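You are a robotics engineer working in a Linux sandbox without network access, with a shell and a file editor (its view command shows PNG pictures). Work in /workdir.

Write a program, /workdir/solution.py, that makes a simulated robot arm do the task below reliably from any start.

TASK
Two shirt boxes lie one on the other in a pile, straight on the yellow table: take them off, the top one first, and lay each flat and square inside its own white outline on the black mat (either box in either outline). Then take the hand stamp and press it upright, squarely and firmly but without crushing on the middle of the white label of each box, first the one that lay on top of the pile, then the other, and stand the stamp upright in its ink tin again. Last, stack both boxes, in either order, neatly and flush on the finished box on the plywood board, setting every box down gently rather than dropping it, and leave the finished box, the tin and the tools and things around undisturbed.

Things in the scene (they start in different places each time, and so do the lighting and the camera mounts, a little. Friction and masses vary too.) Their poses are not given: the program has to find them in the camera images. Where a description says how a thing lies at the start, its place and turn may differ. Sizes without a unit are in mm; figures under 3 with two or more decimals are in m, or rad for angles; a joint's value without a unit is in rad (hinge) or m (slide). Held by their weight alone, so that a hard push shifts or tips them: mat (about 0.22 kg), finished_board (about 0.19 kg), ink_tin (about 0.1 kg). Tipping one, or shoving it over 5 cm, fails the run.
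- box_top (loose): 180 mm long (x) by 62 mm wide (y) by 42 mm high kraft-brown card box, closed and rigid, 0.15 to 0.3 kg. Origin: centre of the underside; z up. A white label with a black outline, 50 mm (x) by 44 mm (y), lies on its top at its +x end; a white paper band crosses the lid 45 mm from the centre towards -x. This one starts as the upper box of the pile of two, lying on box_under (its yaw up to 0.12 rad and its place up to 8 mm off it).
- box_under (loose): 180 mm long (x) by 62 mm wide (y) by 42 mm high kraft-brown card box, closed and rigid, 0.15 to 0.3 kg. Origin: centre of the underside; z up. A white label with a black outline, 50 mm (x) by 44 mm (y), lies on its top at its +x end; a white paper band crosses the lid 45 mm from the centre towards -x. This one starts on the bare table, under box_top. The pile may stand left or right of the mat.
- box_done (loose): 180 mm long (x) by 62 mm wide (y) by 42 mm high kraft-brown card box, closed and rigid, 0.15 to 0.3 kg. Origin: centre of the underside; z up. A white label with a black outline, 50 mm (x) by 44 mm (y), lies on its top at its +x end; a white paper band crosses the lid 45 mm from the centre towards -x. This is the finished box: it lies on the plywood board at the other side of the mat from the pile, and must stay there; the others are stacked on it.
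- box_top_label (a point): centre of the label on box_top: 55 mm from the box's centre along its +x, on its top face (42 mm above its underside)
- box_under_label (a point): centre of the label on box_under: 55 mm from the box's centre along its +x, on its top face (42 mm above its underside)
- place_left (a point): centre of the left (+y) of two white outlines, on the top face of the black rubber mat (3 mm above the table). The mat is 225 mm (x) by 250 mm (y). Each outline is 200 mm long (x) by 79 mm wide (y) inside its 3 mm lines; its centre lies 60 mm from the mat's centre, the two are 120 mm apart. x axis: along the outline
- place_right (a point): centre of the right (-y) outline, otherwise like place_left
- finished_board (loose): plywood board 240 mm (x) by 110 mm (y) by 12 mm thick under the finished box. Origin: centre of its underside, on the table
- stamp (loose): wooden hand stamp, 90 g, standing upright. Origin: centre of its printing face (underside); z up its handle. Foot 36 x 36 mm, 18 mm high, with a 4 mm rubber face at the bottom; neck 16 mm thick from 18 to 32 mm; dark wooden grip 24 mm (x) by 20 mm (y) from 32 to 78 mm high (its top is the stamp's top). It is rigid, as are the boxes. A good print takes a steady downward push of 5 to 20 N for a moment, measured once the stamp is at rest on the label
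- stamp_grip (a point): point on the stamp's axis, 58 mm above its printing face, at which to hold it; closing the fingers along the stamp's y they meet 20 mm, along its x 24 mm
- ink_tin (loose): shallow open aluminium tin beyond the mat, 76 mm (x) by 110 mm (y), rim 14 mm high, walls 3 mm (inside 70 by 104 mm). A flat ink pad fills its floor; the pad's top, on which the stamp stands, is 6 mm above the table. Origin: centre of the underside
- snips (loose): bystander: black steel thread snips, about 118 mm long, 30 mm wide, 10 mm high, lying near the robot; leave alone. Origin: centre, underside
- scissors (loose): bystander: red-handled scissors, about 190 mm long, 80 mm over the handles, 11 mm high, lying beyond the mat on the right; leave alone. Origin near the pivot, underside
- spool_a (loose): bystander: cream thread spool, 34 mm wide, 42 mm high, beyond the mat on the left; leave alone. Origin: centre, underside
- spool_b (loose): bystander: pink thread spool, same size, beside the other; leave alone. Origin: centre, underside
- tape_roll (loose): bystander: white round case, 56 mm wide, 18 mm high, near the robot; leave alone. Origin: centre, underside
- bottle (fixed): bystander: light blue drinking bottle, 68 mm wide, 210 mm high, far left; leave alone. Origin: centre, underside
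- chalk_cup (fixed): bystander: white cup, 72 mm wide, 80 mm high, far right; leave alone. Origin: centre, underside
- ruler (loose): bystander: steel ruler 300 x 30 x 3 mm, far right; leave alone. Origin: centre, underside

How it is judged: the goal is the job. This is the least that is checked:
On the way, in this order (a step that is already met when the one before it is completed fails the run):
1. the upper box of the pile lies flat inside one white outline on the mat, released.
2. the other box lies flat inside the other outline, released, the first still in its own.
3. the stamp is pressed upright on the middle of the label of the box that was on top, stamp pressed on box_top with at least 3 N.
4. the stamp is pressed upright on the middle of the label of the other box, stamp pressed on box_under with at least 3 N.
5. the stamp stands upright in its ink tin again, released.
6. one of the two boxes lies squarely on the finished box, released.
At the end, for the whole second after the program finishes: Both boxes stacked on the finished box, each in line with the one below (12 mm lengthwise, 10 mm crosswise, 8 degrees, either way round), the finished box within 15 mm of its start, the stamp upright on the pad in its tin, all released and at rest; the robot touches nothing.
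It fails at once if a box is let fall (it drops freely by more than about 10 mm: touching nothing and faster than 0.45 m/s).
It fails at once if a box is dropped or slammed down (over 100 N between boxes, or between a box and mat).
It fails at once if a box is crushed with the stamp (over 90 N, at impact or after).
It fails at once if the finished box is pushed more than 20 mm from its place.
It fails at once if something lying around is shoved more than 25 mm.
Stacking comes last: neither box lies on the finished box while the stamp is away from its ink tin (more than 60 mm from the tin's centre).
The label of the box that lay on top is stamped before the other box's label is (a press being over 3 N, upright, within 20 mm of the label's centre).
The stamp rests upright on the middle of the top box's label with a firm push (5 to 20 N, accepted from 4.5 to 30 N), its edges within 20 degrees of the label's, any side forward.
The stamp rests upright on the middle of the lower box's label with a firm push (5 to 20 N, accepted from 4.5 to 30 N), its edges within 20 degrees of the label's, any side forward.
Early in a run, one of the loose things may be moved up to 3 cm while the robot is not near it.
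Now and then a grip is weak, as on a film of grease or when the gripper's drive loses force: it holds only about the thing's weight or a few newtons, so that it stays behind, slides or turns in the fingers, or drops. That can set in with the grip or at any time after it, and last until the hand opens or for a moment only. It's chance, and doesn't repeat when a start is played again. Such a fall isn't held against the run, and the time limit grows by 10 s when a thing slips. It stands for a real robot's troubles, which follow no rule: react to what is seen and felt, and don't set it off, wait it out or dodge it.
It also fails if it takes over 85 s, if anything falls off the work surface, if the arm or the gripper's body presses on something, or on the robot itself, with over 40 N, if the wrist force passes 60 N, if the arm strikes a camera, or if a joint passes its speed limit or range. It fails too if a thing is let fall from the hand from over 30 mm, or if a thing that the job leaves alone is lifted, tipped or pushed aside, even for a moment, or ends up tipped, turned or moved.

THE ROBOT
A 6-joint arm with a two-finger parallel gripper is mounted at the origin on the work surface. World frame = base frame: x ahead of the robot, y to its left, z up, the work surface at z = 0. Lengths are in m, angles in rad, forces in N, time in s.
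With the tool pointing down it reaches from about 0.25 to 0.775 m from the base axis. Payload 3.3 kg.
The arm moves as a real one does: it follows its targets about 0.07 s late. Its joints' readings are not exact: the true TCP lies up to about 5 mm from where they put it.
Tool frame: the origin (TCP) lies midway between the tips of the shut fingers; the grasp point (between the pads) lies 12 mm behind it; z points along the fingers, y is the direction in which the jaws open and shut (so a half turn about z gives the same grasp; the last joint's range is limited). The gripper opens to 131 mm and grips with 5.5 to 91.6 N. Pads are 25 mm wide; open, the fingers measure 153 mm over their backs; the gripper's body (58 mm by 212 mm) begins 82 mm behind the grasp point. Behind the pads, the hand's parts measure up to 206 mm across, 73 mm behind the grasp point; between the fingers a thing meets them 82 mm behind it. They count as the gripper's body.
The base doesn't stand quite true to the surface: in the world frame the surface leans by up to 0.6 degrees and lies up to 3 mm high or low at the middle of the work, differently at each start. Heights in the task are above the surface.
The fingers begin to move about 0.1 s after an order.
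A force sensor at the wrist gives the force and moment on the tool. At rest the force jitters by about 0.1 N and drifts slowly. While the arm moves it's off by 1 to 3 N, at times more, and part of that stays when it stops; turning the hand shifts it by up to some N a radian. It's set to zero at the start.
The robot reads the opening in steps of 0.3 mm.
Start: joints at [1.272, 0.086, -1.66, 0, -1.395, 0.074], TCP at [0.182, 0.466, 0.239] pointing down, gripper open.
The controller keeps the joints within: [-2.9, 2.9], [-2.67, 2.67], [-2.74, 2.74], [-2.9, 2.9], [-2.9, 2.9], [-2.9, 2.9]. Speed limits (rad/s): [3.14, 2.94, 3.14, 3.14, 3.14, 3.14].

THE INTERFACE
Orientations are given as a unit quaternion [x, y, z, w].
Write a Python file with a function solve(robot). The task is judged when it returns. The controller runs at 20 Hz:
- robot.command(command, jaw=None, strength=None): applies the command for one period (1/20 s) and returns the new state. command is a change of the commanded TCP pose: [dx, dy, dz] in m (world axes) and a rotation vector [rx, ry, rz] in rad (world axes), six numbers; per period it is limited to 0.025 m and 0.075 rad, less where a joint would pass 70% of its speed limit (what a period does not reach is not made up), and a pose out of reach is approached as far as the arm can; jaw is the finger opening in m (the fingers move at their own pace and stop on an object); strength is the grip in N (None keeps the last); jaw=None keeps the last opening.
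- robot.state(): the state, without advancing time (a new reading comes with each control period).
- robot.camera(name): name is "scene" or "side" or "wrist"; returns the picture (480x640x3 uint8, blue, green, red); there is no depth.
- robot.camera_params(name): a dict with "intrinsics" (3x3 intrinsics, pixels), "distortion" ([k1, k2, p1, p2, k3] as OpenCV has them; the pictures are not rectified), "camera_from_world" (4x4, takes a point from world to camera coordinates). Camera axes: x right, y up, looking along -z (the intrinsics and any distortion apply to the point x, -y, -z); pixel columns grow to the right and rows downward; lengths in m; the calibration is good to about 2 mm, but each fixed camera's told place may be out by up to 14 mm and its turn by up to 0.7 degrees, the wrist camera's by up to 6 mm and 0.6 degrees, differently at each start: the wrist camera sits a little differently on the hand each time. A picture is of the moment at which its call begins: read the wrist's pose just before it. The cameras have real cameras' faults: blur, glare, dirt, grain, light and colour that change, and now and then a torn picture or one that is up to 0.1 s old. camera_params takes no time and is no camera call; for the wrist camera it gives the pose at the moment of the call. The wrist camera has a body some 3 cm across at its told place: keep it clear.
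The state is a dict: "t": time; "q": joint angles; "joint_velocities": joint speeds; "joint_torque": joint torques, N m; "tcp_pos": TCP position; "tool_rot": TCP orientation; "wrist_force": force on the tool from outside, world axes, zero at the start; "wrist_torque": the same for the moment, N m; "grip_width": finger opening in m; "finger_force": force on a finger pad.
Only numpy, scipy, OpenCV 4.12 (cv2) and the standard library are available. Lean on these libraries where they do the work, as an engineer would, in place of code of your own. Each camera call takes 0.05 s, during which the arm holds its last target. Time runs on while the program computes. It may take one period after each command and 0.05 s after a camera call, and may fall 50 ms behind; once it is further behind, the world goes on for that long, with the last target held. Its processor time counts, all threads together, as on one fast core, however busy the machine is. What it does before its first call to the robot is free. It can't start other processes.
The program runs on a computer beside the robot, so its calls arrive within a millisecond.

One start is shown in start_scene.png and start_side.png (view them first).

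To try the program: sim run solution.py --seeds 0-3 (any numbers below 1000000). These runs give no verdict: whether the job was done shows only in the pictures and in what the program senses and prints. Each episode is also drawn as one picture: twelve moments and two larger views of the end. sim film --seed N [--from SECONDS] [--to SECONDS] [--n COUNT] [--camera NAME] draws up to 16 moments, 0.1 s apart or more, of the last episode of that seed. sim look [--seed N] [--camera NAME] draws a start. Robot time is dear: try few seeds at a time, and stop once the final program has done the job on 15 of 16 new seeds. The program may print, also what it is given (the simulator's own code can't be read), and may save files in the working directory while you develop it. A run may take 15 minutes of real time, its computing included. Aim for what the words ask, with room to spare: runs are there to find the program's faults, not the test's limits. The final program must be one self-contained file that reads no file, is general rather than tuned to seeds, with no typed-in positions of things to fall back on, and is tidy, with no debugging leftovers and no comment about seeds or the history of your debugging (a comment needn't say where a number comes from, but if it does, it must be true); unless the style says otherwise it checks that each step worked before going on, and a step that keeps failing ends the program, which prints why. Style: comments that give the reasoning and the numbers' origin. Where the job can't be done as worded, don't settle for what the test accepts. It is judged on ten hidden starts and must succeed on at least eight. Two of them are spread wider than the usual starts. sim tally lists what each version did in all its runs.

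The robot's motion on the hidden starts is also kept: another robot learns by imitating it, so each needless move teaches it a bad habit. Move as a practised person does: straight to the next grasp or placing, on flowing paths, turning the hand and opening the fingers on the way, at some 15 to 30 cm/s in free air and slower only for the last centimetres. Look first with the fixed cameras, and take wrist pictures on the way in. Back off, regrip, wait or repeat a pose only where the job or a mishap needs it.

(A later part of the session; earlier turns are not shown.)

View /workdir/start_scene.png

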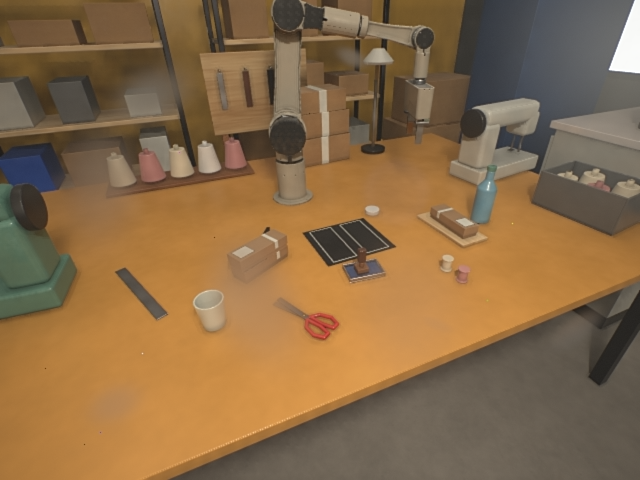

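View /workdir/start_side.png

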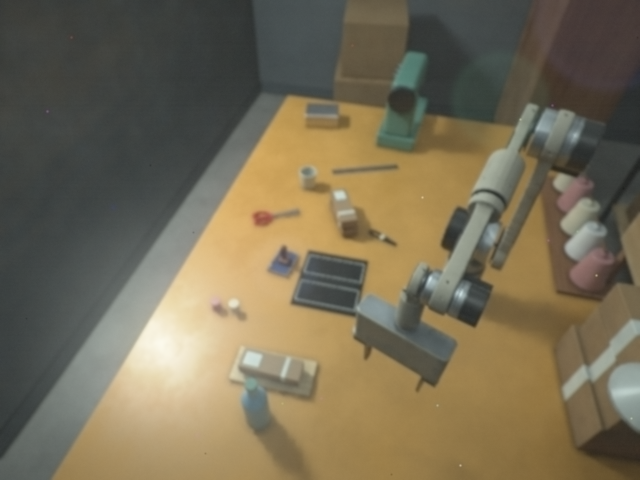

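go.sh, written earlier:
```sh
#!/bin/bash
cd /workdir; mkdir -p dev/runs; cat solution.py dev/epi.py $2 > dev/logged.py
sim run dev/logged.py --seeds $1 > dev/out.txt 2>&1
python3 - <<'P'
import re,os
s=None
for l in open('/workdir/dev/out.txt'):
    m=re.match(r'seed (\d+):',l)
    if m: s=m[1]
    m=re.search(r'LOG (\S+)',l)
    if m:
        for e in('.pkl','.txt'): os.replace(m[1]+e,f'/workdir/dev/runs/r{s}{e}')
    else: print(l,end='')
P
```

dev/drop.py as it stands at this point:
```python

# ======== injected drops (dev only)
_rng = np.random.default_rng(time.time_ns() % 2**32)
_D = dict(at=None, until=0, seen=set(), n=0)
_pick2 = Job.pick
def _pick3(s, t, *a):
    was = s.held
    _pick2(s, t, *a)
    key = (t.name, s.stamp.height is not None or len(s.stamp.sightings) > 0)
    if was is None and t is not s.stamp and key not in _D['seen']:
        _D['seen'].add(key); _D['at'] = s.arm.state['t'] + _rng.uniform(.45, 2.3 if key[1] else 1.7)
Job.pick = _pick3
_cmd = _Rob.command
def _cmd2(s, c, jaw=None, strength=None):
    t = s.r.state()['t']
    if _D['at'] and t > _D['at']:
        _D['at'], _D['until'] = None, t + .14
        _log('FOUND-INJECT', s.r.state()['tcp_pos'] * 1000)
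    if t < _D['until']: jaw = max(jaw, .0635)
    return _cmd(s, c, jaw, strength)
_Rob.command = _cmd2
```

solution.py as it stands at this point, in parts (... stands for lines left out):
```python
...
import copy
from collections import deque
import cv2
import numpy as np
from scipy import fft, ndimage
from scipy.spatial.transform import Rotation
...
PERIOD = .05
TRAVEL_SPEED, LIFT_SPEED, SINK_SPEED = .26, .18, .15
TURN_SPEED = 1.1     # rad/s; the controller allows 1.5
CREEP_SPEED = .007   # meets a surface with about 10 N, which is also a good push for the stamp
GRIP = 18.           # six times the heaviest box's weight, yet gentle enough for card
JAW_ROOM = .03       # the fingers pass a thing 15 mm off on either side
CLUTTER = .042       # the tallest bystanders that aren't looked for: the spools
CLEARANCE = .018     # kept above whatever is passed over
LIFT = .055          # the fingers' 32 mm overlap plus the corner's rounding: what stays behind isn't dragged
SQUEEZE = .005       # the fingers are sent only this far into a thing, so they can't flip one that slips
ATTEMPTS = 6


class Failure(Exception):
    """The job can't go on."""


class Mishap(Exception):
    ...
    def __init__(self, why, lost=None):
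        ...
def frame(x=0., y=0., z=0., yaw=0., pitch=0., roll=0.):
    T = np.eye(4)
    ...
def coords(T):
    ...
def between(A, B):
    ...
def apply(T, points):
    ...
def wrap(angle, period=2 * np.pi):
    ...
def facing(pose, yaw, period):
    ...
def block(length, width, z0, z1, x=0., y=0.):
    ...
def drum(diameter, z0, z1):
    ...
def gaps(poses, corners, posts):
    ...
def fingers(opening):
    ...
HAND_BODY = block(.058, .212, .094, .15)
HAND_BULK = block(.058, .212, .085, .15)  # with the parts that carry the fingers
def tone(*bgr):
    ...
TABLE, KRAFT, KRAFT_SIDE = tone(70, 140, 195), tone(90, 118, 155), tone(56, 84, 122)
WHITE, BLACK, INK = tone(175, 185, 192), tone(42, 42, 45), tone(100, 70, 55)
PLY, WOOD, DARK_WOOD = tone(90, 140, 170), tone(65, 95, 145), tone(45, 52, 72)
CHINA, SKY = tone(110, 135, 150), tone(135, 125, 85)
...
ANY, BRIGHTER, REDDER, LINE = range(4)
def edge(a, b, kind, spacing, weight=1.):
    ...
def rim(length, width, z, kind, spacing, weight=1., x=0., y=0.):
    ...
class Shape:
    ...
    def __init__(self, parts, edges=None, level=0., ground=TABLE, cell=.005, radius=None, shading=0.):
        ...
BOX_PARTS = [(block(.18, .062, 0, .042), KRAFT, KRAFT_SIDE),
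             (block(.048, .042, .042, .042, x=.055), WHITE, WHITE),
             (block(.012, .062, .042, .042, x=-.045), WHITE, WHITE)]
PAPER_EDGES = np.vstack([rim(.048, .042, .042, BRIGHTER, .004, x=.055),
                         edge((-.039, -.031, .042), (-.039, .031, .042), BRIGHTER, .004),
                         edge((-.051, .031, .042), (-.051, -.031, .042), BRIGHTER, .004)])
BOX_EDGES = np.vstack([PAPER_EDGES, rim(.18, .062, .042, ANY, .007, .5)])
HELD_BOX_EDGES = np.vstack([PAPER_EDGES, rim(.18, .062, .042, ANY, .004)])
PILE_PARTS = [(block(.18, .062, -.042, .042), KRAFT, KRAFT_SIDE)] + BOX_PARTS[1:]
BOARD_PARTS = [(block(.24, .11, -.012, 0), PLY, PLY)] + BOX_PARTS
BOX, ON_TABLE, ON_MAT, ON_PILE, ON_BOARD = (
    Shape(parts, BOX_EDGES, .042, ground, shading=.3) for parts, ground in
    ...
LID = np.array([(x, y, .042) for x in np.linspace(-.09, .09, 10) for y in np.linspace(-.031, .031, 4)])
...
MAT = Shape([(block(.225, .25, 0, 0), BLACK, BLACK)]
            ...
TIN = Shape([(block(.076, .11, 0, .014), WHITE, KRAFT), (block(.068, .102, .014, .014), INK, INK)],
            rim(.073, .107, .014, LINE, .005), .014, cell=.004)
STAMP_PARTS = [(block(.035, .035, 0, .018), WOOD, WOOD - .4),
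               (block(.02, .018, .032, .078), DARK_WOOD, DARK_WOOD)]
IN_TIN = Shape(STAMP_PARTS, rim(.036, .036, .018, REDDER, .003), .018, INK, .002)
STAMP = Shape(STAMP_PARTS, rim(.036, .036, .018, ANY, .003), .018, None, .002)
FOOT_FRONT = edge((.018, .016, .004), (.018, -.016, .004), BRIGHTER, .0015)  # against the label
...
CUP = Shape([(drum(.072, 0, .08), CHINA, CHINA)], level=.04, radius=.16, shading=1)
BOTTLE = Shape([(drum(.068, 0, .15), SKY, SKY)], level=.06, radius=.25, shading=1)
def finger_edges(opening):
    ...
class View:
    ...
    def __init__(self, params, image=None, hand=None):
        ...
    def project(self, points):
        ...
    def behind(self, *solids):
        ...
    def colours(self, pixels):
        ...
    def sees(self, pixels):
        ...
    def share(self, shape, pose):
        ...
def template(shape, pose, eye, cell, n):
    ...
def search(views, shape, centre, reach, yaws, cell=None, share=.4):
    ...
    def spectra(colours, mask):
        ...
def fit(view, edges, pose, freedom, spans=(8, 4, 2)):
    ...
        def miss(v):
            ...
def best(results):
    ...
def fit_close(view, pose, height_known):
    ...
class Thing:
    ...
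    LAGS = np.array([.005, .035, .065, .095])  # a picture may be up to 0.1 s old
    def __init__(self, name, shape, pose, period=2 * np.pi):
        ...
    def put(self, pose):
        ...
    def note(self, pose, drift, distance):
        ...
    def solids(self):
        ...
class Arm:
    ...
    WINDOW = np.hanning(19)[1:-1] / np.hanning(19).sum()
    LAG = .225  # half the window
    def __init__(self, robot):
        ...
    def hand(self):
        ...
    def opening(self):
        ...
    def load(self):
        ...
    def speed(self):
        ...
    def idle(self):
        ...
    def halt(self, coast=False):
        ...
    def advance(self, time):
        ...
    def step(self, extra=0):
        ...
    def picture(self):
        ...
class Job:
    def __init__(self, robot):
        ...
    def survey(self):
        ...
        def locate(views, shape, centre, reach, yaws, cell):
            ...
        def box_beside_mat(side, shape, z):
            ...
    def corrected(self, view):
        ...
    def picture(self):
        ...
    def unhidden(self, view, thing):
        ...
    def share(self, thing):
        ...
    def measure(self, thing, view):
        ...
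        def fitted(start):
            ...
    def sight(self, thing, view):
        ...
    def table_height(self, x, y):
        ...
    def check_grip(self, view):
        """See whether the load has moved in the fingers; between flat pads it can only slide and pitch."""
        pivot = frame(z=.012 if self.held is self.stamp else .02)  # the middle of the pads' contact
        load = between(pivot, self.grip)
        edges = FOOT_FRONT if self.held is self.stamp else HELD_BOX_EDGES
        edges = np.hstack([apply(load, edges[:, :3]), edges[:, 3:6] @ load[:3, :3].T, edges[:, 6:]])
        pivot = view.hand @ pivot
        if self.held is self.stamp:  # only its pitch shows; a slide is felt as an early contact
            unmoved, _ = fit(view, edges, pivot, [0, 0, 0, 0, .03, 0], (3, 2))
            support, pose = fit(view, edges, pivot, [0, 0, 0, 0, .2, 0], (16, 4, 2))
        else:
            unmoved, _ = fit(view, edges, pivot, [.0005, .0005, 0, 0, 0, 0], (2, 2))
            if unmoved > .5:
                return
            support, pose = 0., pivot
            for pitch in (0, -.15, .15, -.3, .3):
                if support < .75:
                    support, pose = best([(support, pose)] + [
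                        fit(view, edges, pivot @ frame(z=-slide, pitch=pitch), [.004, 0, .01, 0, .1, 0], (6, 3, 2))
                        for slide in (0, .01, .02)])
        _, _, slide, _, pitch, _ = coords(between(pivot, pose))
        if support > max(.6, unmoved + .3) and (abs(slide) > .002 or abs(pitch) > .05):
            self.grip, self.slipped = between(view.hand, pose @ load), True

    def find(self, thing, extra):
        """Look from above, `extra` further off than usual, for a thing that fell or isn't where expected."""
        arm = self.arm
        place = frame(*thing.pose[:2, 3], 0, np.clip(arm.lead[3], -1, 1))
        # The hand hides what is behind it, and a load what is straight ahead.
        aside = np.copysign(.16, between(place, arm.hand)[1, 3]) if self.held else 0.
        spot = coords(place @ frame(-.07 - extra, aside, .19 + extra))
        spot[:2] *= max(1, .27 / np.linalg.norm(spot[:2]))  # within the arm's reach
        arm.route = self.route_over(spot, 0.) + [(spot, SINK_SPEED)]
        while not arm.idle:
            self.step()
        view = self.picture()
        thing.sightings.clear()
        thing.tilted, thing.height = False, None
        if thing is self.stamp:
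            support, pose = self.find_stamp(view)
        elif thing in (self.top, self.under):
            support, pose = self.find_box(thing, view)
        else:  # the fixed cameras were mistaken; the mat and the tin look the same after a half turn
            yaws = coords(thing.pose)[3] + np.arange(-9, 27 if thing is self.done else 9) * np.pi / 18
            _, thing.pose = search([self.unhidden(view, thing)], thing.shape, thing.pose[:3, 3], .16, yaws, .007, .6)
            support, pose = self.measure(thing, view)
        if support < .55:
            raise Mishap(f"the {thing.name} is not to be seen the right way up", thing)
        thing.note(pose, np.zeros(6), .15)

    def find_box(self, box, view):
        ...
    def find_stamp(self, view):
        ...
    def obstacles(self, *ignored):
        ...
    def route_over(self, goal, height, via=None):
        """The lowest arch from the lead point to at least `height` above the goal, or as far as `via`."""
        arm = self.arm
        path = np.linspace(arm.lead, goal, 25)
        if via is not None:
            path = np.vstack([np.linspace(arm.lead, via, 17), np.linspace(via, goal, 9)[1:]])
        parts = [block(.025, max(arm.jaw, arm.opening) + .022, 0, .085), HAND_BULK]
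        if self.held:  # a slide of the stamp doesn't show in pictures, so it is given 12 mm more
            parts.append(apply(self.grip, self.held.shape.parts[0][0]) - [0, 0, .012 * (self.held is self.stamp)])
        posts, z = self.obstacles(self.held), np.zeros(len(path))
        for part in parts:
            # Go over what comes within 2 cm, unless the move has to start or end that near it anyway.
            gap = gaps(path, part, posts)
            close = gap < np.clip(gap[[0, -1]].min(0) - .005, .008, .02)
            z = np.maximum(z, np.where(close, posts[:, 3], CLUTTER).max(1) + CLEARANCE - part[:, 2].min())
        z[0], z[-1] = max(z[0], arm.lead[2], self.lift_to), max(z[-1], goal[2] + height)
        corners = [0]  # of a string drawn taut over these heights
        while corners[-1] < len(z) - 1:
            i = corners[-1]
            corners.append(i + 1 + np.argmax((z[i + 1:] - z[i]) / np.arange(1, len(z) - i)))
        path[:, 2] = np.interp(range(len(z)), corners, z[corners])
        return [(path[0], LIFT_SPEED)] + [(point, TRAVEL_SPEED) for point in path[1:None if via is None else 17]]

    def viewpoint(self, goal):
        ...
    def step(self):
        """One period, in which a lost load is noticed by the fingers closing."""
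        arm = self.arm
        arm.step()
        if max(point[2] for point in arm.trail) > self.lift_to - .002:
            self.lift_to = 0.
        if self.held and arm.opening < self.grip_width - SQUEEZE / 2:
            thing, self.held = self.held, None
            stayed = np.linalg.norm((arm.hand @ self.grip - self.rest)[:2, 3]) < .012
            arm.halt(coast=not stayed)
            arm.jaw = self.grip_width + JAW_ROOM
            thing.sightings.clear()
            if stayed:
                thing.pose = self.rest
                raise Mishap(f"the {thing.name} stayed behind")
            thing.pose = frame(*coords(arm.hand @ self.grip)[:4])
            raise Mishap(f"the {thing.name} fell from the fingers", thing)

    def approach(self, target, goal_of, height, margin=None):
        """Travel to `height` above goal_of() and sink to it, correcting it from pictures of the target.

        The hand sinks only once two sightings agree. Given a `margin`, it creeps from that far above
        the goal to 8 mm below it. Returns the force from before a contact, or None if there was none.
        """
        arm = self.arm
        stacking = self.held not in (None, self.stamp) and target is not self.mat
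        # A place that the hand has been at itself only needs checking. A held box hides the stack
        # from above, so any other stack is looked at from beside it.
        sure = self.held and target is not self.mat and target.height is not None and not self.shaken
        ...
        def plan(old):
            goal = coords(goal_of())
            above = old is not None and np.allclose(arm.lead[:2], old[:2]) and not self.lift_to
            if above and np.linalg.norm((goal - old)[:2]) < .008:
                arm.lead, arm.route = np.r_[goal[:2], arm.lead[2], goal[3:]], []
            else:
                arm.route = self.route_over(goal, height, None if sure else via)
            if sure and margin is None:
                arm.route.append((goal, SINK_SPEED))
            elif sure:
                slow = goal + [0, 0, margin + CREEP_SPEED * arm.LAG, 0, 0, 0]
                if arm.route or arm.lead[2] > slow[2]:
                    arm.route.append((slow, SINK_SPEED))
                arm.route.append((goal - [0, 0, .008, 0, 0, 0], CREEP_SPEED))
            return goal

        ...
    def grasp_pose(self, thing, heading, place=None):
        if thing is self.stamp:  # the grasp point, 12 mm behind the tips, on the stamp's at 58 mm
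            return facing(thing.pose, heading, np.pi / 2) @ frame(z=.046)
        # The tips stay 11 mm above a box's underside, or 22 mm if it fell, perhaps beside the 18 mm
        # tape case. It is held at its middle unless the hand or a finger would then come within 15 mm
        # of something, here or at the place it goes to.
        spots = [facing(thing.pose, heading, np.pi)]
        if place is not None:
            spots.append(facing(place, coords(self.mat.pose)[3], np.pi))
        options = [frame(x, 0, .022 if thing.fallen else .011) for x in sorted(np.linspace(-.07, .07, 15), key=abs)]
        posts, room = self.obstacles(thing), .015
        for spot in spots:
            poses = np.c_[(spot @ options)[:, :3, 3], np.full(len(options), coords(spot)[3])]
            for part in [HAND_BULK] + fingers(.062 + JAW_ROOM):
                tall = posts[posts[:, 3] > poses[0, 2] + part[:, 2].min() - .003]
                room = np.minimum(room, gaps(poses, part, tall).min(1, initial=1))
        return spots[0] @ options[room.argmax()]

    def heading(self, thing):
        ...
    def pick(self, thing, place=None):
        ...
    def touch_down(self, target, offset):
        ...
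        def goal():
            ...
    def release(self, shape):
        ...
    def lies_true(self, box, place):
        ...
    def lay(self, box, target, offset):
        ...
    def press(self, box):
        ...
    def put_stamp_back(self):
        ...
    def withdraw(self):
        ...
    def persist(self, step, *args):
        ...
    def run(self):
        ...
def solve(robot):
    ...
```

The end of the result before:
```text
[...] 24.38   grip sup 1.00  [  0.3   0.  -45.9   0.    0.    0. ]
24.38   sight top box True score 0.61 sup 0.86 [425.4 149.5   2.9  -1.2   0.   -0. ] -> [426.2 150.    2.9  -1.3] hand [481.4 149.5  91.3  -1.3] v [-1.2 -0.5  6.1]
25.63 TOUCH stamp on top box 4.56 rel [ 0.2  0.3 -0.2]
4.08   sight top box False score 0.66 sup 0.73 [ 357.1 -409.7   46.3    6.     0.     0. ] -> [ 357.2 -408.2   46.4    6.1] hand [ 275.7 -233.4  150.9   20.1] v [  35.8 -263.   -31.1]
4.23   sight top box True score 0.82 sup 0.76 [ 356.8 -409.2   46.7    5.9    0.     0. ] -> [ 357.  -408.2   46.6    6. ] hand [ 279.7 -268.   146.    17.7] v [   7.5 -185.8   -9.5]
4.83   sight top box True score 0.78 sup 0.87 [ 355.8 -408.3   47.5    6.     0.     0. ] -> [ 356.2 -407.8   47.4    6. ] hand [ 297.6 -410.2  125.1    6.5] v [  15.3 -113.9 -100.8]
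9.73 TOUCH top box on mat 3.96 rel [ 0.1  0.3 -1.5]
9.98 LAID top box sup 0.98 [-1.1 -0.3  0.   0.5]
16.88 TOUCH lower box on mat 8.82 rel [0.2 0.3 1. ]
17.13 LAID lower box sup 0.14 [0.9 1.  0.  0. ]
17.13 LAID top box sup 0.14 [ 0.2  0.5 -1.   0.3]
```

```bash
cd /workdir && python3 - <<'E'
s=open('solution.py').read()
def rep(a,b,n=1):
    global s
    assert s.count(a)==n,(s.count(a),a)
    s=s.replace(a,b)
rep('''        options = [frame(x, 0, .022 if thing.fallen else .011) for x in sorted(np.linspace(-.07, .07, 15), key=abs)]
''','''        shifts = sorted(np.linspace(-.07, .07, 15), key=lambda x: max(-x, 2 * x))  # back keeps it in view
        options = [frame(x, 0, .022 if thing.fallen else .011) for x in shifts]
''')
rep('''        pivot = frame(z=.012 if self.held''','''        if self.grip[0, 3] < -.025:  # held so far forward that too little of it is in view
            return
        pivot = frame(z=.012 if self.held''')
rep("the goal to 8 mm below it","the goal to 10 mm below it")
rep("goal - [0, 0, .008, 0, 0, 0]","goal - [0, 0, .01, 0, 0, 0]")
open('solution.py','w').write(s)
E
sed -n '/^class Arm/,$p' solution.py
```

```text
class Arm:
    """Follows `route`, a list of (coords, speed), through a 0.45 s window of half periods."""

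    WINDOW = np.hanning(19)[1:-1] / np.hanning(19).sum()
    LAG = .225  # half the window

    def __init__(self, robot):
        self.robot = robot
        self.state = robot.state()
        self.sent = coords(self.hand)
        self.jaw, self.strength = .062 + JAW_ROOM, GRIP
        self.owed = self.calm = 0
        self.loads = deque([0.], maxlen=6)
        self.route, self.lead = [], self.sent
        self.trail = deque([self.lead] * len(self.WINDOW), maxlen=len(self.WINDOW))

    @property
    def hand(self):
        T = np.eye(4)
        T[:3, :3] = Rotation.from_quat(self.state["tool_rot"]).as_matrix() * [1, -1, -1]
        T[:3, 3] = self.state["tcp_pos"]
        return T

    @property
    def opening(self):
        return self.state["grip_width"]

    @property
    def load(self):
        return self.state["wrist_force"][2]

    @property
    def speed(self):
        return np.linalg.norm((self.trail[-1] - self.trail[0])[:3]) / (2 * self.LAG)

    @property
    def idle(self):
        return not self.route and abs(self.lead - self.sent).max() < 1e-5

    def halt(self, coast=False):
        """Stop sinking at once, and travelling too unless `coast`; a rise is left to run out."""
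        stop = np.full(6, not coast)
        stop[2] = self.trail[-1][2] <= self.trail[0][2]
        self.trail.extend(np.where(stop, self.sent, self.trail))
        self.route, self.lead = [], self.trail[-1]

    def advance(self, time):
        while self.route and time > 0:
            point, speed = self.route[0]
            gap = point - self.lead
            # The last joint also has to undo the base's turn; it is kept to half its speed limit.
            base_turn = np.arctan2(point[1], point[0]) - np.arctan2(self.lead[1], self.lead[0])
            needed = max(np.linalg.norm(gap[:3]) / speed, np.linalg.norm(gap[3:]) / TURN_SPEED,
                         abs(gap[3] - base_turn) / 1.6, 1e-9)
            self.lead = self.lead + gap * min(1, time / needed)
            if needed <= time:
                self.route.pop(0)
            time -= needed
        self.trail.append(self.lead)

    def step(self, extra=0):
        for _ in range(2 + extra + self.owed):
            self.advance(PERIOD / 2)
        self.owed = 0
        # Stay just inside the controller's limits per period, as it doesn't make up what it cuts off.
        gap = self.WINDOW @ np.array(self.trail) - self.sent
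        x, y = self.sent[:2]
        last_joint = gap[3] - (x * gap[1] - y * gap[0]) / (x * x + y * y)
        gap /= max(1, np.linalg.norm(gap[:3]) / .024, np.linalg.norm(gap[3:]) / .072, abs(last_joint) / .1)
        turn = frame(*self.sent + gap)[:3, :3] @ frame(*self.sent)[:3, :3].T
        self.sent = self.sent + gap
        self.loads.append(self.load)
        self.state = self.robot.command(np.r_[gap[:3], Rotation.from_matrix(turn).as_rotvec()],
                                        jaw=self.jaw, strength=self.strength)
        # Moving slowly the arm is within about 2 mm of its target; more means something was cut off.
        self.calm = self.calm + 1 if (abs(gap) < [.001, .001, .001, .002, .002, .002]).all() else 0
        error = coords(self.hand) - self.sent
        if self.calm > 3 and (abs(error) > [.003, .003, .005, .012, .012, .012]).any():
            self.sent, self.calm = self.sent + error, 0

    def picture(self):
        """A wrist picture. The period it holds the arm is made up half before and half after."""
        before, then = self.hand, self.state["t"]
        self.step(extra=1)
        self.owed = 1
        view = View(self.robot.camera_params("wrist"), self.robot.camera("wrist"), self.hand)
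        view.rewind, view.interval = before @ np.linalg.inv(self.hand), self.state["t"] - then
        return view


# ---------------------------------------------------------------- the job

class Job:
    def __init__(self, robot):
        self.robot, self.arm = robot, Arm(robot)
        self.mount = np.eye(4)   # where the fingers appear in the told wrist camera's frame
        self.held = None         # the thing in the fingers ...
        self.grip = None         # ... its pose in the hand's frame ...
        self.grip_width = 0.     # ... the opening it was gripped at ...
        self.slipped = False     # ... and whether it has moved since
        self.rest = None         # the pose at which it last stood
        self.lift_to = 0.        # height to rise to before travelling
        self.clear_at = 0.       # height above which the fingers are clear of what they let go
        self.table_points = []   # points of the table's surface, measured from straight above
        self.shaken = False      # whether a mishap may have moved things since the last release

    # -- looking

    def survey(self):
        """Find everything roughly with the fixed cameras, and true the wrist camera on the fingers."""
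        robot, hand = self.robot, self.arm.hand
        own = [apply(hand, part) for part in (block(.09, .22, 0, .16), block(.1, .1, .15, .33))]  # roughly
        fixed = [View(robot.camera_params(name), robot.camera(name)).behind(*own) for name in ("scene", "side")]
        wrist = View(robot.camera_params("wrist"), robot.camera("wrist"), hand)

        edges, tries = finger_edges(self.arm.opening), (-.004, 0, .004)  # it may sit 6 mm off
        support, seen = best(fit(wrist, edges, hand @ frame(x, y), [.004, .004, .004, 0, 0, 0], (4, 2))
                             for x in tries for y in tries)
        if support < .4:
            raise Mishap("the wrist camera does not show the fingers")
        self.mount = between(hand, seen)

        def locate(views, shape, centre, reach, yaws, cell):
            """Search widely in coarse cells, then around the best match in fine ones."""
            _, pose = search(views, shape, np.array(centre), reach, yaws, cell, .7)
            turns = np.array([-.45, 0, .45]) * (yaws[1] - yaws[0]) if len(yaws) > 1 else np.zeros(1)
            return search(views, shape, pose[:3, 3], 3 * cell, coords(pose)[3] + turns, .6 * cell, .7)

        # The arm works from 0.25 to 0.775 m, so the searches span that. Each fixed camera is then
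        # shifted to agree on the mat, which lets the two tell the pile from the lower finished box.
        mats = [locate([view], MAT, (.5, 0, .003), .24, np.arange(-.5, .51, .125), .008) for view in fixed]
        if min(score for score, _ in mats) < .5:
            raise Mishap("the mat is not to be seen")
        mat = frame(*np.mean([coords(pose) for _, pose in mats], axis=0))
        for view, (_, pose) in zip(fixed, mats):
            view.T = view.T @ frame(*(pose - mat)[:3, 3])

        # What has been found is masked: the templates expect bare table around a thing.
        fixed = [view.behind(apply(mat, MAT.parts[0][0])) for view in fixed]
        beyond_mat = apply(mat, np.array([.2, 0, -.003]))
        tin = locate(fixed, TIN, beyond_mat, .16, np.arange(-4, 4) * np.pi / 8, .007)
        fixed = [view.behind(apply(tin[1], TIN.parts[0][0])) for view in fixed]

        def box_beside_mat(side, shape, z):
            return locate(fixed, shape, (.5, mat[1, 3] + side * .37, z), .25, np.arange(20) * np.pi / 10, .01)

        layouts = [(box_beside_mat(side, ON_PILE, .042), box_beside_mat(-side, ON_BOARD, .012), side)
                   for side in (1, -1)]
        pile, done, self.pile_side = max(layouts, key=lambda layout: layout[0][0] + layout[1][0])
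        if min(pile[0], done[0], tin[0]) < .35:  # true matches score 0.6 to 0.9
            raise Mishap("the pile, the finished box or the ink tin is not to be seen")

        self.mat, self.tin = Thing("mat", MAT, mat), Thing("ink tin", TIN, tin[1])
        self.top = Thing("top box", ON_PILE, pile[1])
        self.under = Thing("lower box", ON_TABLE, pile[1] @ frame(z=-.042))
        self.done = Thing("finished box", ON_BOARD, done[1])
        self.stamp = Thing("stamp", IN_TIN, tin[1] @ frame(z=.006), np.pi / 2)

        # The only bystanders tall enough to be in the way; the bottle's shoulder and neck are judged from pictures.
        _, bottle = locate(fixed + [self.corrected(wrist)], BOTTLE, (.55, .55, 0), .22, [0], .008)
        _, cup = locate(fixed, CUP, (.55, -.5, 0), .22, [0], .008)
        self.posts = [(*bottle[:2, 3], .034, .155), (*bottle[:2, 3], .018, .21), (*cup[:2, 3], .036, .08)]

    def corrected(self, view):
        view.T = view.T @ view.hand @ self.mount @ np.linalg.inv(view.hand)
        return view.behind(apply(view.hand, HAND_BODY))

    def picture(self):
        return self.corrected(self.arm.picture())

    def unhidden(self, view, thing):
        """The view without what the fingers, their load and the things standing beside `thing` cover."""
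        solids = [apply(view.hand, finger) for finger in fingers(self.arm.opening)]
        if self.held:
            self.held.pose = view.hand @ self.grip
            solids += self.held.solids()
        for other in (self.top, self.under, self.stamp):
            if other not in (thing, self.held) and other.sightings and other.pose[2, 3] > thing.pose[2, 3] - .01:
                solids += other.solids()
        return view.behind(*solids)

    def share(self, thing):
        """How much of a thing a wrist picture taken now would show."""
        view = self.corrected(View(self.robot.camera_params("wrist"), hand=self.arm.hand))
        return self.unhidden(view, thing).share(thing.shape, thing.pose)

    def measure(self, thing, view):
        """Support and pose of a thing in a wrist picture."""
        view = self.unhidden(view, thing)
        starts, freedom = [thing.pose], [.01, .01, .006, .1, .1 * thing.tilted, .1 * thing.tilted]
        partial = bool(thing.sightings) and view.share(thing.shape, thing.pose) < .3
        if partial:  # a few edges can confirm a known pose, but not tell its height
            freedom = [.003, .003, 0, .01, 0, 0]
        elif not thing.tilted:
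            # The reach covers the fixed cameras' 2 cm and the 3 cm that a thing may be moved.
            yaws, reach = np.arange(-.1, .11, .1) if thing.sightings else np.arange(-.3, .31, .1), .05
            if thing is self.stamp:  # any way round, anywhere on the pad
                yaws, reach = 2.3 * yaws, .036
            halves = [0, np.pi] if thing.shape.edges is BOX_EDGES and not thing.sightings else [0]
            for half in halves:  # a box's label may be at either end
                starts.append(search([view], thing.shape, thing.pose[:3, 3], reach,
                                     coords(thing.pose)[3] + half + yaws)[1])
        if thing is self.stamp:  # too small to tell its height by its size
            view, freedom[2] = view.behind(apply(starts[-1], STAMP_PARTS[1][0])), 0

        def fitted(start):
            support, pose = fit(view, thing.shape.edges, start, freedom)
            return support * (partial or view.share(thing.shape, pose) > .2), pose

        support, pose = best(map(fitted, starts))
        # The label ends 11 mm short of the lid and the band is 12 mm wide, so a fit can be an edge or two out.
        for _ in range(2 if thing.shape.edges is BOX_EDGES and not partial else 0):
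            start, before = pose if support > .45 else thing.pose, support
            if support < .85:
                support, pose = best([(support, pose)] + [fitted(start @ frame(x)) for x in (-.011, .011)])
            if support == before:
                break
        return support, pose

    def sight(self, thing, view):
        """Update a thing from a wrist picture; says whether its pose is confirmed, None if it isn't seen."""
        if thing.shape is IN_TIN:
            self.sight(self.tin, view)
            if not thing.sightings:
                thing.pose = self.tin.pose @ frame(z=.006)
            thing.pose[2, 3] = self.tin.pose[2, 3] + .006
        support, pose = self.measure(thing, view)
        if support < .45 or thing.height is not None and abs(pose[2, 3] - thing.height) > .015:
            return None
        drift = coords(view.rewind @ pose) - coords(pose)
        drift[3] = wrap(drift[3])
        offset = (pose - view.hand)[:3, 3]
        return thing.note(pose, drift / view.interval, np.linalg.norm(offset[:2]) + .3 * abs(offset[2]))

    def table_height(self, x, y):
        """The table's height from a plane through the points measured so far."""
        points = np.array(self.table_points or [(x, y, 0.)])
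        rows = np.c_[np.ones(len(points)), points[:, :2] - [x, y]]
        # Points are good to 1 mm and the slope is within 0.01, which gives the slopes' weight of 0.1.
        return np.linalg.lstsq(np.vstack([rows, .1 * np.eye(3)[1:]]), np.r_[points[:, 2], 0, 0], rcond=None)[0][0]

    def check_grip(self, view):
        """See whether the load has moved in the fingers; between flat pads it can only slide and pitch."""
        if self.grip[0, 3] < -.025:  # held so far forward that too little of it is in view
            return
        pivot = frame(z=.012 if self.held is self.stamp else .02)  # the middle of the pads' contact
        load = between(pivot, self.grip)
        edges = FOOT_FRONT if self.held is self.stamp else HELD_BOX_EDGES
        edges = np.hstack([apply(load, edges[:, :3]), edges[:, 3:6] @ load[:3, :3].T, edges[:, 6:]])
        pivot = view.hand @ pivot
        if self.held is self.stamp:  # only its pitch shows; a slide is felt as an early contact
            unmoved, _ = fit(view, edges, pivot, [0, 0, 0, 0, .03, 0], (3, 2))
            support, pose = fit(view, edges, pivot, [0, 0, 0, 0, .2, 0], (16, 4, 2))
        else:
            unmoved, _ = fit(view, edges, pivot, [.0005, .0005, 0, 0, 0, 0], (2, 2))
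            if unmoved > .5:
                return
            support, pose = 0., pivot
            for pitch in (0, -.15, .15, -.3, .3):
                if support < .75:
                    support, pose = best([(support, pose)] + [
                        fit(view, edges, pivot @ frame(z=-slide, pitch=pitch), [.004, 0, .01, 0, .1, 0], (6, 3, 2))
                        for slide in (0, .01, .02)])
        _, _, slide, _, pitch, _ = coords(between(pivot, pose))
        if support > max(.6, unmoved + .3) and (abs(slide) > .002 or abs(pitch) > .05):
            self.grip, self.slipped = between(view.hand, pose @ load), True

    def find(self, thing, extra):
        """Look from above, `extra` further off than usual, for a thing that fell or isn't where expected."""
        arm = self.arm
        place = frame(*thing.pose[:2, 3], 0, np.clip(arm.lead[3], -1, 1))
        # The hand hides what is behind it, and a load what is straight ahead.
        aside = np.copysign(.16, between(place, arm.hand)[1, 3]) if self.held else 0.
        spot = coords(place @ frame(-.07 - extra, aside, .19 + extra))
        spot[:2] *= max(1, .27 / np.linalg.norm(spot[:2]))  # within the arm's reach
        arm.route = self.route_over(spot, 0.) + [(spot, SINK_SPEED)]
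< truncated lines 277-404 >
...m = self.arm
        stacking = self.held not in (None, self.stamp) and target is not self.mat
        # A place that the hand has been at itself only needs checking. A held box hides the stack
        # from above, so any other stack is looked at from beside it.
        sure = self.held and target is not self.mat and target.height is not None and not self.shaken
        via = self.viewpoint(coords(goal_of())) if stacking and not sure else None
        misses, looked_at, had_last_look = 0, -1., False

        def plan(old):
            goal = coords(goal_of())
            above = old is not None and np.allclose(arm.lead[:2], old[:2]) and not self.lift_to
            if above and np.linalg.norm((goal - old)[:2]) < .008:
                arm.lead, arm.route = np.r_[goal[:2], arm.lead[2], goal[3:]], []
            else:
                arm.route = self.route_over(goal, height, None if sure else via)
            if sure and margin is None:
                arm.route.append((goal, SINK_SPEED))
            elif sure:
                slow = goal + [0, 0, margin + CREEP_SPEED * arm.LAG, 0, 0, 0]
                if arm.route or arm.lead[2] > slow[2]:
                    arm.route.append((slow, SINK_SPEED))
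                arm.route.append((goal - [0, 0, .01, 0, 0, 0], CREEP_SPEED))
            return goal

        if np.linalg.norm((goal_of() - arm.hand)[:2, 3]) < .01:  # no travel, so nothing can be dragged
            self.lift_to = 0.
        goal = plan(None)
        while True:
            if not self.held and arm.hand[2, 3] > self.clear_at:
                arm.jaw = (.026 if target is self.stamp else .062) + JAW_ROOM
            self.step()
            offset = arm.hand[:3, 3] - goal[:3]
            distance = np.linalg.norm(offset[:2])
            if sure and distance < .015 and arm.trail[-1][2] <= arm.trail[0][2]:
                # The sensor wanders by up to 1.5 N while creeping and by several N while travelling.
                rest, creeping = np.median(arm.loads), margin and arm.speed < .015 and offset[2] < .012
                if arm.load - rest > (2.5 if creeping else 8):
                    arm.halt()
                    return rest
                # The fingers take 0.25 s to reach a thing, time enough for the last 4 mm.
                if arm.idle or margin is None and not arm.route and np.linalg.norm(offset) < .004:
                    return None

            # Pictures: from 20 or 25 cm out until two agree, then one from above, where blur and age harm least.
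            since, last_look = arm.state["t"] - looked_at, distance < .012 and not had_last_look
            if distance > (.25 if target is self.done else .2) or since < .14 or self.lift_to:
                continue
            wanted = not sure or last_look or stacking and since > .29
            visible = wanted and self.share(target) > (.12 if distance < .03 and target.sightings else .27)
            if visible or last_look and self.held or not sure and arm.idle:
                view = self.picture()
                had_last_look |= last_look
                if self.held and (self.held is not self.stamp or last_look and target is not self.tin):
                    self.check_grip(view)
                confirmed = self.sight(target, view) if visible else None
                looked_at = arm.state["t"]
                if sure and confirmed is False and not stacking:
                    sure = False
                    if np.allclose(arm.lead[:2], goal[:2]):  # already sinking
                        arm.halt()
                sure = sure or bool(confirmed)
                misses += not sure and arm.idle
                if misses > 3:
                    raise Mishap(f"the {target.name} is not where it was last seen", target)
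                goal = plan(goal)

    # -- handling

    def grasp_pose(self, thing, heading, place=None):
        if thing is self.stamp:  # the grasp point, 12 mm behind the tips, on the stamp's at 58 mm
            return facing(thing.pose, heading, np.pi / 2) @ frame(z=.046)
        # The tips stay 11 mm above a box's underside, or 22 mm if it fell, perhaps beside the 18 mm
        # tape case. It is held at its middle unless the hand or a finger would then come within 15 mm
        # of something, here or at the place it goes to.
        spots = [facing(thing.pose, heading, np.pi)]
        if place is not None:
            spots.append(facing(place, coords(self.mat.pose)[3], np.pi))
        shifts = sorted(np.linspace(-.07, .07, 15), key=lambda x: max(-x, 2 * x))  # back keeps it in view
        options = [frame(x, 0, .022 if thing.fallen else .011) for x in shifts]
        posts, room = self.obstacles(thing), .015
        for spot in spots:
            poses = np.c_[(spot @ options)[:, :3, 3], np.full(len(options), coords(spot)[3])]
            for part in [HAND_BULK] + fingers(.062 + JAW_ROOM):
                tall = posts[posts[:, 3] > poses[0, 2] + part[:, 2].min() - .003]
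                room = np.minimum(room, gaps(poses, part, tall).min(1, initial=1))
        return spots[0] @ options[room.argmax()]

    def heading(self, thing):
        """The hand's yaw for a grasp: near the mat's, which keeps the camera ahead and turns short."""
        mat_yaw = coords(self.mat.pose)[3]
        if thing is self.stamp:
            return coords(facing(thing.pose, mat_yaw, np.pi / 2))[3]
        return coords(facing(thing.pose, mat_yaw + np.arctan2(thing.pose[1, 3], thing.pose[0, 3]) / 3, np.pi))[3]

    def pick(self, thing, place=None):
        if self.held is thing:
            return
        arm, heading = self.arm, self.heading(thing)
        goal = self.grasp_pose(thing, heading, place)
        height = .06 if thing is self.stamp else .075  # shows both the label and the band of a box below
        if thing.sightings and (abs(goal - arm.hand)[:3, 3] < [.008, .008, .025]).all():
            arm.route = [(coords(goal), SINK_SPEED)]  # just let go: the fingers are still around it
            while not arm.idle:
                arm.step()
        elif self.approach(thing, lambda: self.grasp_pose(thing, heading, place), height) is not None:
            raise Mishap(f"the fingers met something on the way down to the {thing.name}", thing)

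        low, high = (.017, .027) if thing is self.stamp else (.058, .066)
        wide, arm.jaw = arm.jaw, low - .002
        # Held off its middle, a box tries to turn between the pads.
        arm.strength = GRIP * max(1, abs(between(arm.hand, thing.pose)[0, 3]) / .025)
        for _ in range(20):
            opening = arm.opening
            arm.step()
            if arm.state["finger_force"] > 2 and opening - arm.opening < .0005:
                break
        if not low < arm.opening < high:
            arm.jaw = wide
            raise Mishap(f"the fingers closed to {arm.opening * 1000:.0f} mm on the {thing.name}", thing)
        arm.jaw = arm.opening - SQUEEZE

        # The pads have centred and squared the thing; a box is near enough to measure the rest.
        view = self.picture()
        if thing is self.stamp:
            thing.pose = facing(thing.pose, heading, np.pi / 2)
        x, _, z, yaw, pitch, _ = coords(between(view.hand, thing.pose))
        self.grip = frame(x, 0, z, np.pi * round(yaw / np.pi), pitch)
        if thing is not self.stamp:
            support, pose = fit_close(view, view.hand @ self.grip, thing.height is not None)
            if support > .35:
                self.grip = between(view.hand, pose)
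        self.rest = view.hand @ self.grip
        if thing.shape is ON_PILE:
            self.under.pose, thing.shape = self.rest @ frame(z=-.042), BOX
        for shape, height in ((ON_TABLE, 0.), (IN_TIN, .006)):
            if thing.shape is shape:
                self.table_points.append(self.rest[:3, 3] - [0, 0, height])
        if thing.shape is IN_TIN:  # the grip's height rests on the tin's, so that must stay as it is
            self.tin.put(self.tin.pose)
        self.held, self.grip_width, self.slipped = thing, arm.opening, False
        self.lift_to = view.hand[2, 3] + LIFT

    def touch_down(self, target, offset):
        """Bring the load down onto `offset` from the target; returns the force from before the contact."""
        period = np.pi / 2 if self.held is self.stamp else np.pi
        heading = coords(self.mat.pose)[3] + coords(self.grip)[3]

        def goal():
            place = target.pose @ offset
            if target is self.done:  # seen only from aside, where its height errs by up to 5 mm
                place[2, 3] = (place[2, 3] + 2 * (self.table_height(*place[:2, 3]) + .054)) / 3
            return facing(place, heading, period) @ np.linalg.inv(self.grip)

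        rest = self.approach(target, goal, CLEARANCE, .0045 if target is self.done else .0035)
        early = self.arm.hand[2, 3] - goal()[2, 3]
        if early > .007 and self.held is self.stamp:
            self.slipped = True
        elif early > .007:  # never let go in the air: has the box slid down, or is something in the way?
            self.check_grip(self.picture())
            if self.arm.hand[2, 3] - goal()[2, 3] > .007:
                raise Mishap(f"the {self.held.name} met something {early * 1000:.0f} mm too high")
        self.rest = frame(*coords(self.arm.hand @ self.grip)[:4])
        if self.held is self.stamp:
            self.rest[2, 3] = (target.pose @ offset)[2, 3]
        return rest

    def release(self, shape):
        """Open the fingers; the thing, which now looks like `shape`, stays where it was set down."""
        arm, thing = self.arm, self.held
        arm.jaw, self.held, self.shaken = self.grip_width + JAW_ROOM, None, False
        thing.shape, thing.fallen, thing.tilted = shape, False, False
        thing.put(self.rest)
        self.clear_at = apply(self.rest, shape.parts[-1][0])[:, 2].max()
        for _ in range(20):
            arm.step()
            if arm.opening > self.grip_width + .003:
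                return
        raise Failure("the fingers do not open")

    def lies_true(self, box, place):
        """Whether every corner is within 6.5 mm of its place; outline and stack allow 8.5 mm or more."""
        error = between(facing(place, coords(box.pose)[3], np.pi), box.pose)
        return bool(box.sightings) and not box.tilted and abs(apply(error, LID) - LID)[:, :2].max() < .0065 \
            and abs(error[2, 3]) < .012

    # -- the steps

    def lay(self, box, target, offset):
        if self.held is None and self.lies_true(box, target.pose @ offset):
            return
        self.pick(box, target.pose @ offset)
        self.touch_down(target, offset)
        self.release(ON_MAT if target is self.mat else BOX)

        # While the fingers open, one still picture shows how the box has come to lie.
        view = self.picture()
        support, pose = fit_close(view, box.pose, True)
        if support < .35:
            raise Mishap(f"the {box.name} is not where it was set down", box)
        box.put(pose)
        if target is self.mat:
            self.table_points.append(pose[:3, 3] - [0, 0, .003])
            support, pose = fit(self.unhidden(view, target), MAT.edges, target.pose, [.003, .003, .003, .02, 0, 0])
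            x, y, _, yaw, _, _ = coords(pose if support > .7 else target.pose)
            target.put(frame(x, y, box.height, yaw))
        if target is self.mat and box is self.under:  # has its neighbour been moved meanwhile?
            support, pose = self.measure(self.top, view)
            if support > .6 and np.linalg.norm((pose - self.top.pose)[:2, 3]) > .006:
                self.top.put(pose)
        if not self.lies_true(box, target.pose @ offset):
            raise Mishap(f"the {box.name} does not lie true")

    def press(self, box):
        arm = self.arm
        self.pick(self.stamp)
        rest = self.touch_down(box, frame(.055, 0, .042))
        contact, steady = arm.sent[2], 0
        while rest is not None and not self.slipped:
            self.step()
            push, depth = arm.load - rest, contact - arm.lead[2]
            # The joints' friction holds the force of the contact; leaning on adds only 2 N per mm.
            trim = .0002 if push < 7 and depth < .002 else -.0002 if push > 19 and depth > -.005 else 0
            arm.lead = arm.lead - [0, 0, trim, 0, 0, 0]
            steady = steady + 1 if 5.5 < push < 20 else 0
            if steady >= 12:  # 0.6 s
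                return
            if not steady and arm.idle:
                break
            self.slipped = push < 2 or contact - arm.hand[2, 3] > .003
        # The stamp stands on the label, so it can be let go and gripped afresh.
        self.release(STAMP)
        raise Mishap(f"the stamp gave way in the fingers on the {box.name}")

    def put_stamp_back(self):
        stamp = self.stamp
        if self.held or stamp.shape is not IN_TIN or not stamp.sightings:
            self.pick(stamp)
            self.touch_down(self.tin, frame(z=.006))
            self.release(IN_TIN)
        # See on the way to the first box that it has stayed upright.
        self.arm.route = self.route_over(coords(self.grasp_pose(self.top, self.heading(self.top))), .075)
        while self.arm.hand[2, 3] < self.clear_at:
            self.step()
        if not any(self.sight(stamp, self.picture()) for _ in range(3)):
            raise Mishap("the stamp does not stand in its tin", stamp)

    def withdraw(self):
        arm = self.arm
        arm.route = [(np.r_[arm.lead[:2], max(arm.lead[2], self.clear_at + CLEARANCE), arm.lead[3:]], LIFT_SPEED)]
        while not arm.idle:
            arm.step()

    def persist(self, step, *args):
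        lost = None
        for attempt in range(ATTEMPTS):
            try:
                if lost:
                    self.find(lost, .03 * ((attempt - 1) % 3))
                return step(*args)
            except Mishap as mishap:
                print(f"{self.arm.state['t']:.1f} s: {mishap}")
                lost, why, self.shaken = mishap.lost, mishap, True
        raise Failure(f"{ATTEMPTS} tries at one step failed; last, {why}")

    def run(self):
        self.persist(self.survey)
        # The top box goes to the far outline and is stacked first, so no box passes over the other.
        far, near = frame(y=-.06 * self.pile_side), frame(y=.06 * self.pile_side)
        self.persist(self.lay, self.top, self.mat, far)
        self.persist(self.lay, self.under, self.mat, near)
        self.persist(self.lay, self.top, self.mat, far)  # does nothing unless it has been moved
        self.persist(self.press, self.top)
        self.persist(self.press, self.under)
        self.persist(self.put_stamp_back)
        self.persist(self.lay, self.top, self.done, frame(z=.042))
        self.persist(self.lay, self.under, self.top, frame(z=.042))
        self.withdraw()


def solve(robot):
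    try:
        Job(robot).run()
    except Failure as why:
        print("Stopped:", why)
```

```bash
cd /workdir && python3 - <<'E'
s=open('solution.py').read()
def rep(a,b,n=1):
    global s
    assert s.count(a)==n,(s.count(a),a)
    s=s.replace(a,b)
rep('''            thing.sightings.clear()
            if stayed:
                thing.pose = self.rest
                raise Mishap(f"the {thing.name} stayed behind")
''','''            if stayed:
                thing.put(self.rest)
                raise Mishap(f"the {thing.name} stayed behind")
            thing.sightings.clear()
''')
rep('''        if thing.sightings and (abs(goal - arm.hand)[:3, 3] < [.008, .008, .025]).all():
''','''        if arm.opening > self.grip_width and (abs(goal - arm.hand)[:3, 3] < [.008, .008, .025]).all():
''')
rep('''    def touch_down(self, target, offset):
        """Bring the load down onto `offset` from the target; returns the force from before the contact."""''',
'''    def touch_down(self, target, offset, shape):
        """Set the load on `offset` from the target, where it looks like `shape`; returns the force before contact."""''')
rep('''        self.rest = frame(*coords(self.arm.hand @ self.grip)[:4])
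''','''        self.rest, self.held.shape = frame(*coords(self.arm.hand @ self.grip)[:4]), shape
''')
rep('''    def release(self, shape):
        """Open the fingers; the thing, which now looks like `shape`, stays where it was set down."""''','''    def release(self):
        """Open the fingers; returns as soon as they are off the thing, which stays where it was set down."""''')
rep("thing.shape, thing.fallen, thing.tilted = shape, False, False","thing.fallen = thing.tilted = False")
rep("apply(self.rest, shape.parts[-1][0])","apply(self.rest, thing.shape.parts[-1][0])")
rep('''        self.touch_down(target, offset)
        self.release(ON_MAT if target is self.mat else BOX)''','''        self.touch_down(target, offset, ON_MAT if target is self.mat else BOX)
        self.release()''')
rep("self.touch_down(box, frame(.055, 0, .042))","self.touch_down(box, frame(.055, 0, .042), STAMP)")
rep("self.release(STAMP)","self.release()")
rep('''            self.touch_down(self.tin, frame(z=.006))
            self.release(IN_TIN)''','''            self.touch_down(self.tin, frame(z=.006), IN_TIN)
            self.release()''')
rep("if push < 7 and depth < .002 else -.0002 if push > 19","if push < 9 and depth < .003 else -.0002 if push > 17")
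rep("steady + 1 if 5.5 < push < 20 else 0","steady + 1 if 6.5 < push < 18.5 else 0  # 1.5 N inside the task's range")
rep("self.slipped = push < 2 or contact - arm.hand[2, 3] > .003","self.slipped = push < 2")
rep('''        parts = [block(.025, max(arm.jaw''','''        radius = np.linalg.norm(path[:, :2], axis=1, keepdims=True)
        path[:, :2] *= np.maximum(1, min(NEAREST, *radius[[0, -1], 0]) / radius)
        parts = [block(.025, max(arm.jaw''')
rep("max(1, .27 / np.linalg.norm(spot[:2]))  # within the arm's reach","max(1, NEAREST / np.linalg.norm(spot[:2]))")
rep("ATTEMPTS = 6","NEAREST = .28        # to the base axis; the arm's reach begins at about 0.25\nATTEMPTS = 6")
open('solution.py','w').write(s)
E
cat > dev/odd.py <<'E'

# ======== wrong survey results and a stamp left on the label (dev only)
_r = np.random.default_rng(time.time_ns() % 2**32)
_sv = Job.survey
def _sv2(s):
    _sv(s)
    s.done.pose = frame(.06 * _r.choice([-1, 1]), -.06 * np.sign(s.done.pose[1, 3]) * -1) @ s.done.pose @ frame(yaw=.6)
    s.tin.pose = frame(0, .09 * _r.choice([-1, 1])) @ s.tin.pose; s.stamp.pose = s.tin.pose @ frame(z=.006)
Job.survey = _sv2
_D = dict(until=0, n=0)
_pr = Job.press
def _pr2(s, b):
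    _pr(s, b)
    if _r.random() < .7: _D['until'] = s.arm.state['t'] + .5; _log('FOUND-INJECT')
Job.press = _pr2
_cmd = _Rob.command
def _cmd2(s, c, jaw=None, strength=None):
    if s.r.state()['t'] < _D['until']: jaw = jaw + .0065
    return _cmd(s, c, jaw, strength)
_Rob.command = _cmd2
E
dev/go.sh 30-33 dev/odd.py 2>&1 | cut -c1-160 | grep -v drawn
```

```text
seed 30: ran (38.09 s, 1.14 s of it while the program computed)
  peaks (forces smoothed over 0.04 s; joint_speed as a share of its limit): {'wrist_N': 11.92, 'joint_speed': 0.33}
  printed:
    16.9 s: the stamp is not where it was last seen
    23.9 s: the stamp fell from the fingers
    27.1 s: the fingers closed to 15 mm on the stamp
    30.7 s: the fingers closed to 15 mm on the stamp
    32.2 s: the stamp is not to be seen the right way up
    35.3 s: the fingers closed to 15 mm on the stamp
    36.7 s: the stamp is not to be seen the right way up
    Stopped: 6 tries at one step failed; last, the stamp is not to be seen the right way up
    7.98 TOUCH top box on mat 10.38 rel [ 0.1  0.2 -0.5]
    8.23 LAID top box sup 1.00 [ 0.5  0.2  0.  -0.1]
    14.18 TOUCH lower box on mat 9.32 rel [0.1 0.2 0.3]
    14.43 LAID lower box sup 0.37 [ 0.2  0.7  0.  -0.3]
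    14.43 LAID top box sup 0.37 [ 0.9  0.2 -0.3 -0.2]
    17.86 FOUND stamp [665.   66.1   2.2  83.2   0.    0. ]
    22.56 TOUCH stamp on top box 8.62 rel [ 0.2  0.2 -4.9]
    23.16 PRESSED top box 9.35
    23.16 FOUND-INJECT
    25.07 FOUND stamp [525.   26.9   2.5  -4.1   0.    0. ]
    28.54 FOUND stamp [478.1  29.1   2.5  -2.7   0.    0. ]
    33.17 FOUND stamp [417.6  31.4   2.5  -3.3   0.    0. ]
seed 31: stopped at 22.49 s: the force at the wrist passed 60 N (22.49 s, 0.7 s of it while the program computed)
  peaks (forces smoothed over 0.04 s; joint_speed as a share of its limit): {'wrist_N': 65.57, 'joint_speed': 0.35}
  printed:
    18.7 s: the stamp is not where it was last seen
    19.6 s: the stamp is not to be seen the right way up
    20.3 s: the stamp is not to be seen the right way up
    9.32 TOUCH top box on mat 12.53 rel [-0.   0.3 -3.4]
    9.57 LAID top box sup 1.00 [  -0.4   -1.3    0.  -179.9]
    16.38 TOUCH lower box on mat 11.06 rel [-0.   0.2 -3.5]
    16.62 LAID lower box sup 0.04 [ -1.6   1.4   0.  179.5]
    16.62 LAID top box sup 0.04 [ -1.1  -0.7   3.5 180. ]
    21.10 FOUND stamp [618.8   5.3   4.3  80.9   0.    0. ]
seed 32: ran (26.51 s, 0.76 s of it while the program computed)
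  peaks (forces smoothed over 0.04 s; joint_speed as a share of its limit): {'wrist_N': 13.8, 'joint_speed': 0.33}
  printed:
    16.4 s: the stamp is not where it was last seen
    17.3 s: the stamp is not to be seen the right way up
    18.0 s: the stamp is not to be seen the right way up
    21.3 s: the fingers closed to 15 mm on the stamp
    24.0 s: the stamp is not where it was last seen
    25.1 s: the stamp is not to be seen the right way up
    Stopped: 6 tries at one step failed; last, the stamp is not to be seen the right way up
    7.36 TOUCH top box on mat 15.54 rel [ 0.1  0.2 -3. ]
    7.61 LAID top box sup 1.00 [ 0.3 -0.1  0.   0.5]
    14.06 TOUCH lower box on mat 11.99 rel [ 0.1  0.  -0.5]
    14.31 LAID lower box sup 0.45 [ 0.3  0.1  0.  -0. ]
    14.31 LAID top box sup 0.45 [1.  0.3 0.5 0.6]
    18.88 FOUND stamp [599.2 -36.2   4.    9.    0.    0. ]
    22.54 FOUND stamp [540.1 -99.2   3.9  -0.6   0.    0. ]
seed 33: ran (26.49 s, 1.29 s of it while the program computed)
  peaks (forces smoothed over 0.04 s; joint_speed as a share of its limit): {'wrist_N': 13.22, 'joint_speed': 0.31}
  printed:
    19.1 s: the stamp is not where it was last seen
    21.6 s: the stamp is not where it was last seen
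    22.6 s: the stamp is not to be seen the right way up
    23.4 s: the stamp is not to be seen the right way up
    24.3 s: the stamp is not to be seen the right way up
    25.0 s: the stamp is not to be seen the right way up
    Stopped: 6 tries at one step failed; last, the stamp is not to be seen the right way up
    9.67 TOUCH top box on mat 14.59 rel [ 0.2  0.2 -1. ]
    9.92 LAID top box sup 1.00 [-0.2  0.1  0.   0.2]
    16.72 TOUCH lower box on mat 11.82 rel [ 0.2  0.3 -1.8]
    16.97 LAID lower box sup 0.53 [-0.4  0.4  0.   0.1]
    16.97 LAID top box sup 0.53 [-1.2  0.1  1.8  0.2]
    20.08 FOUND stamp [ 508.5 -112.5    1.8    0.3    0.     0. ]
4 run
```

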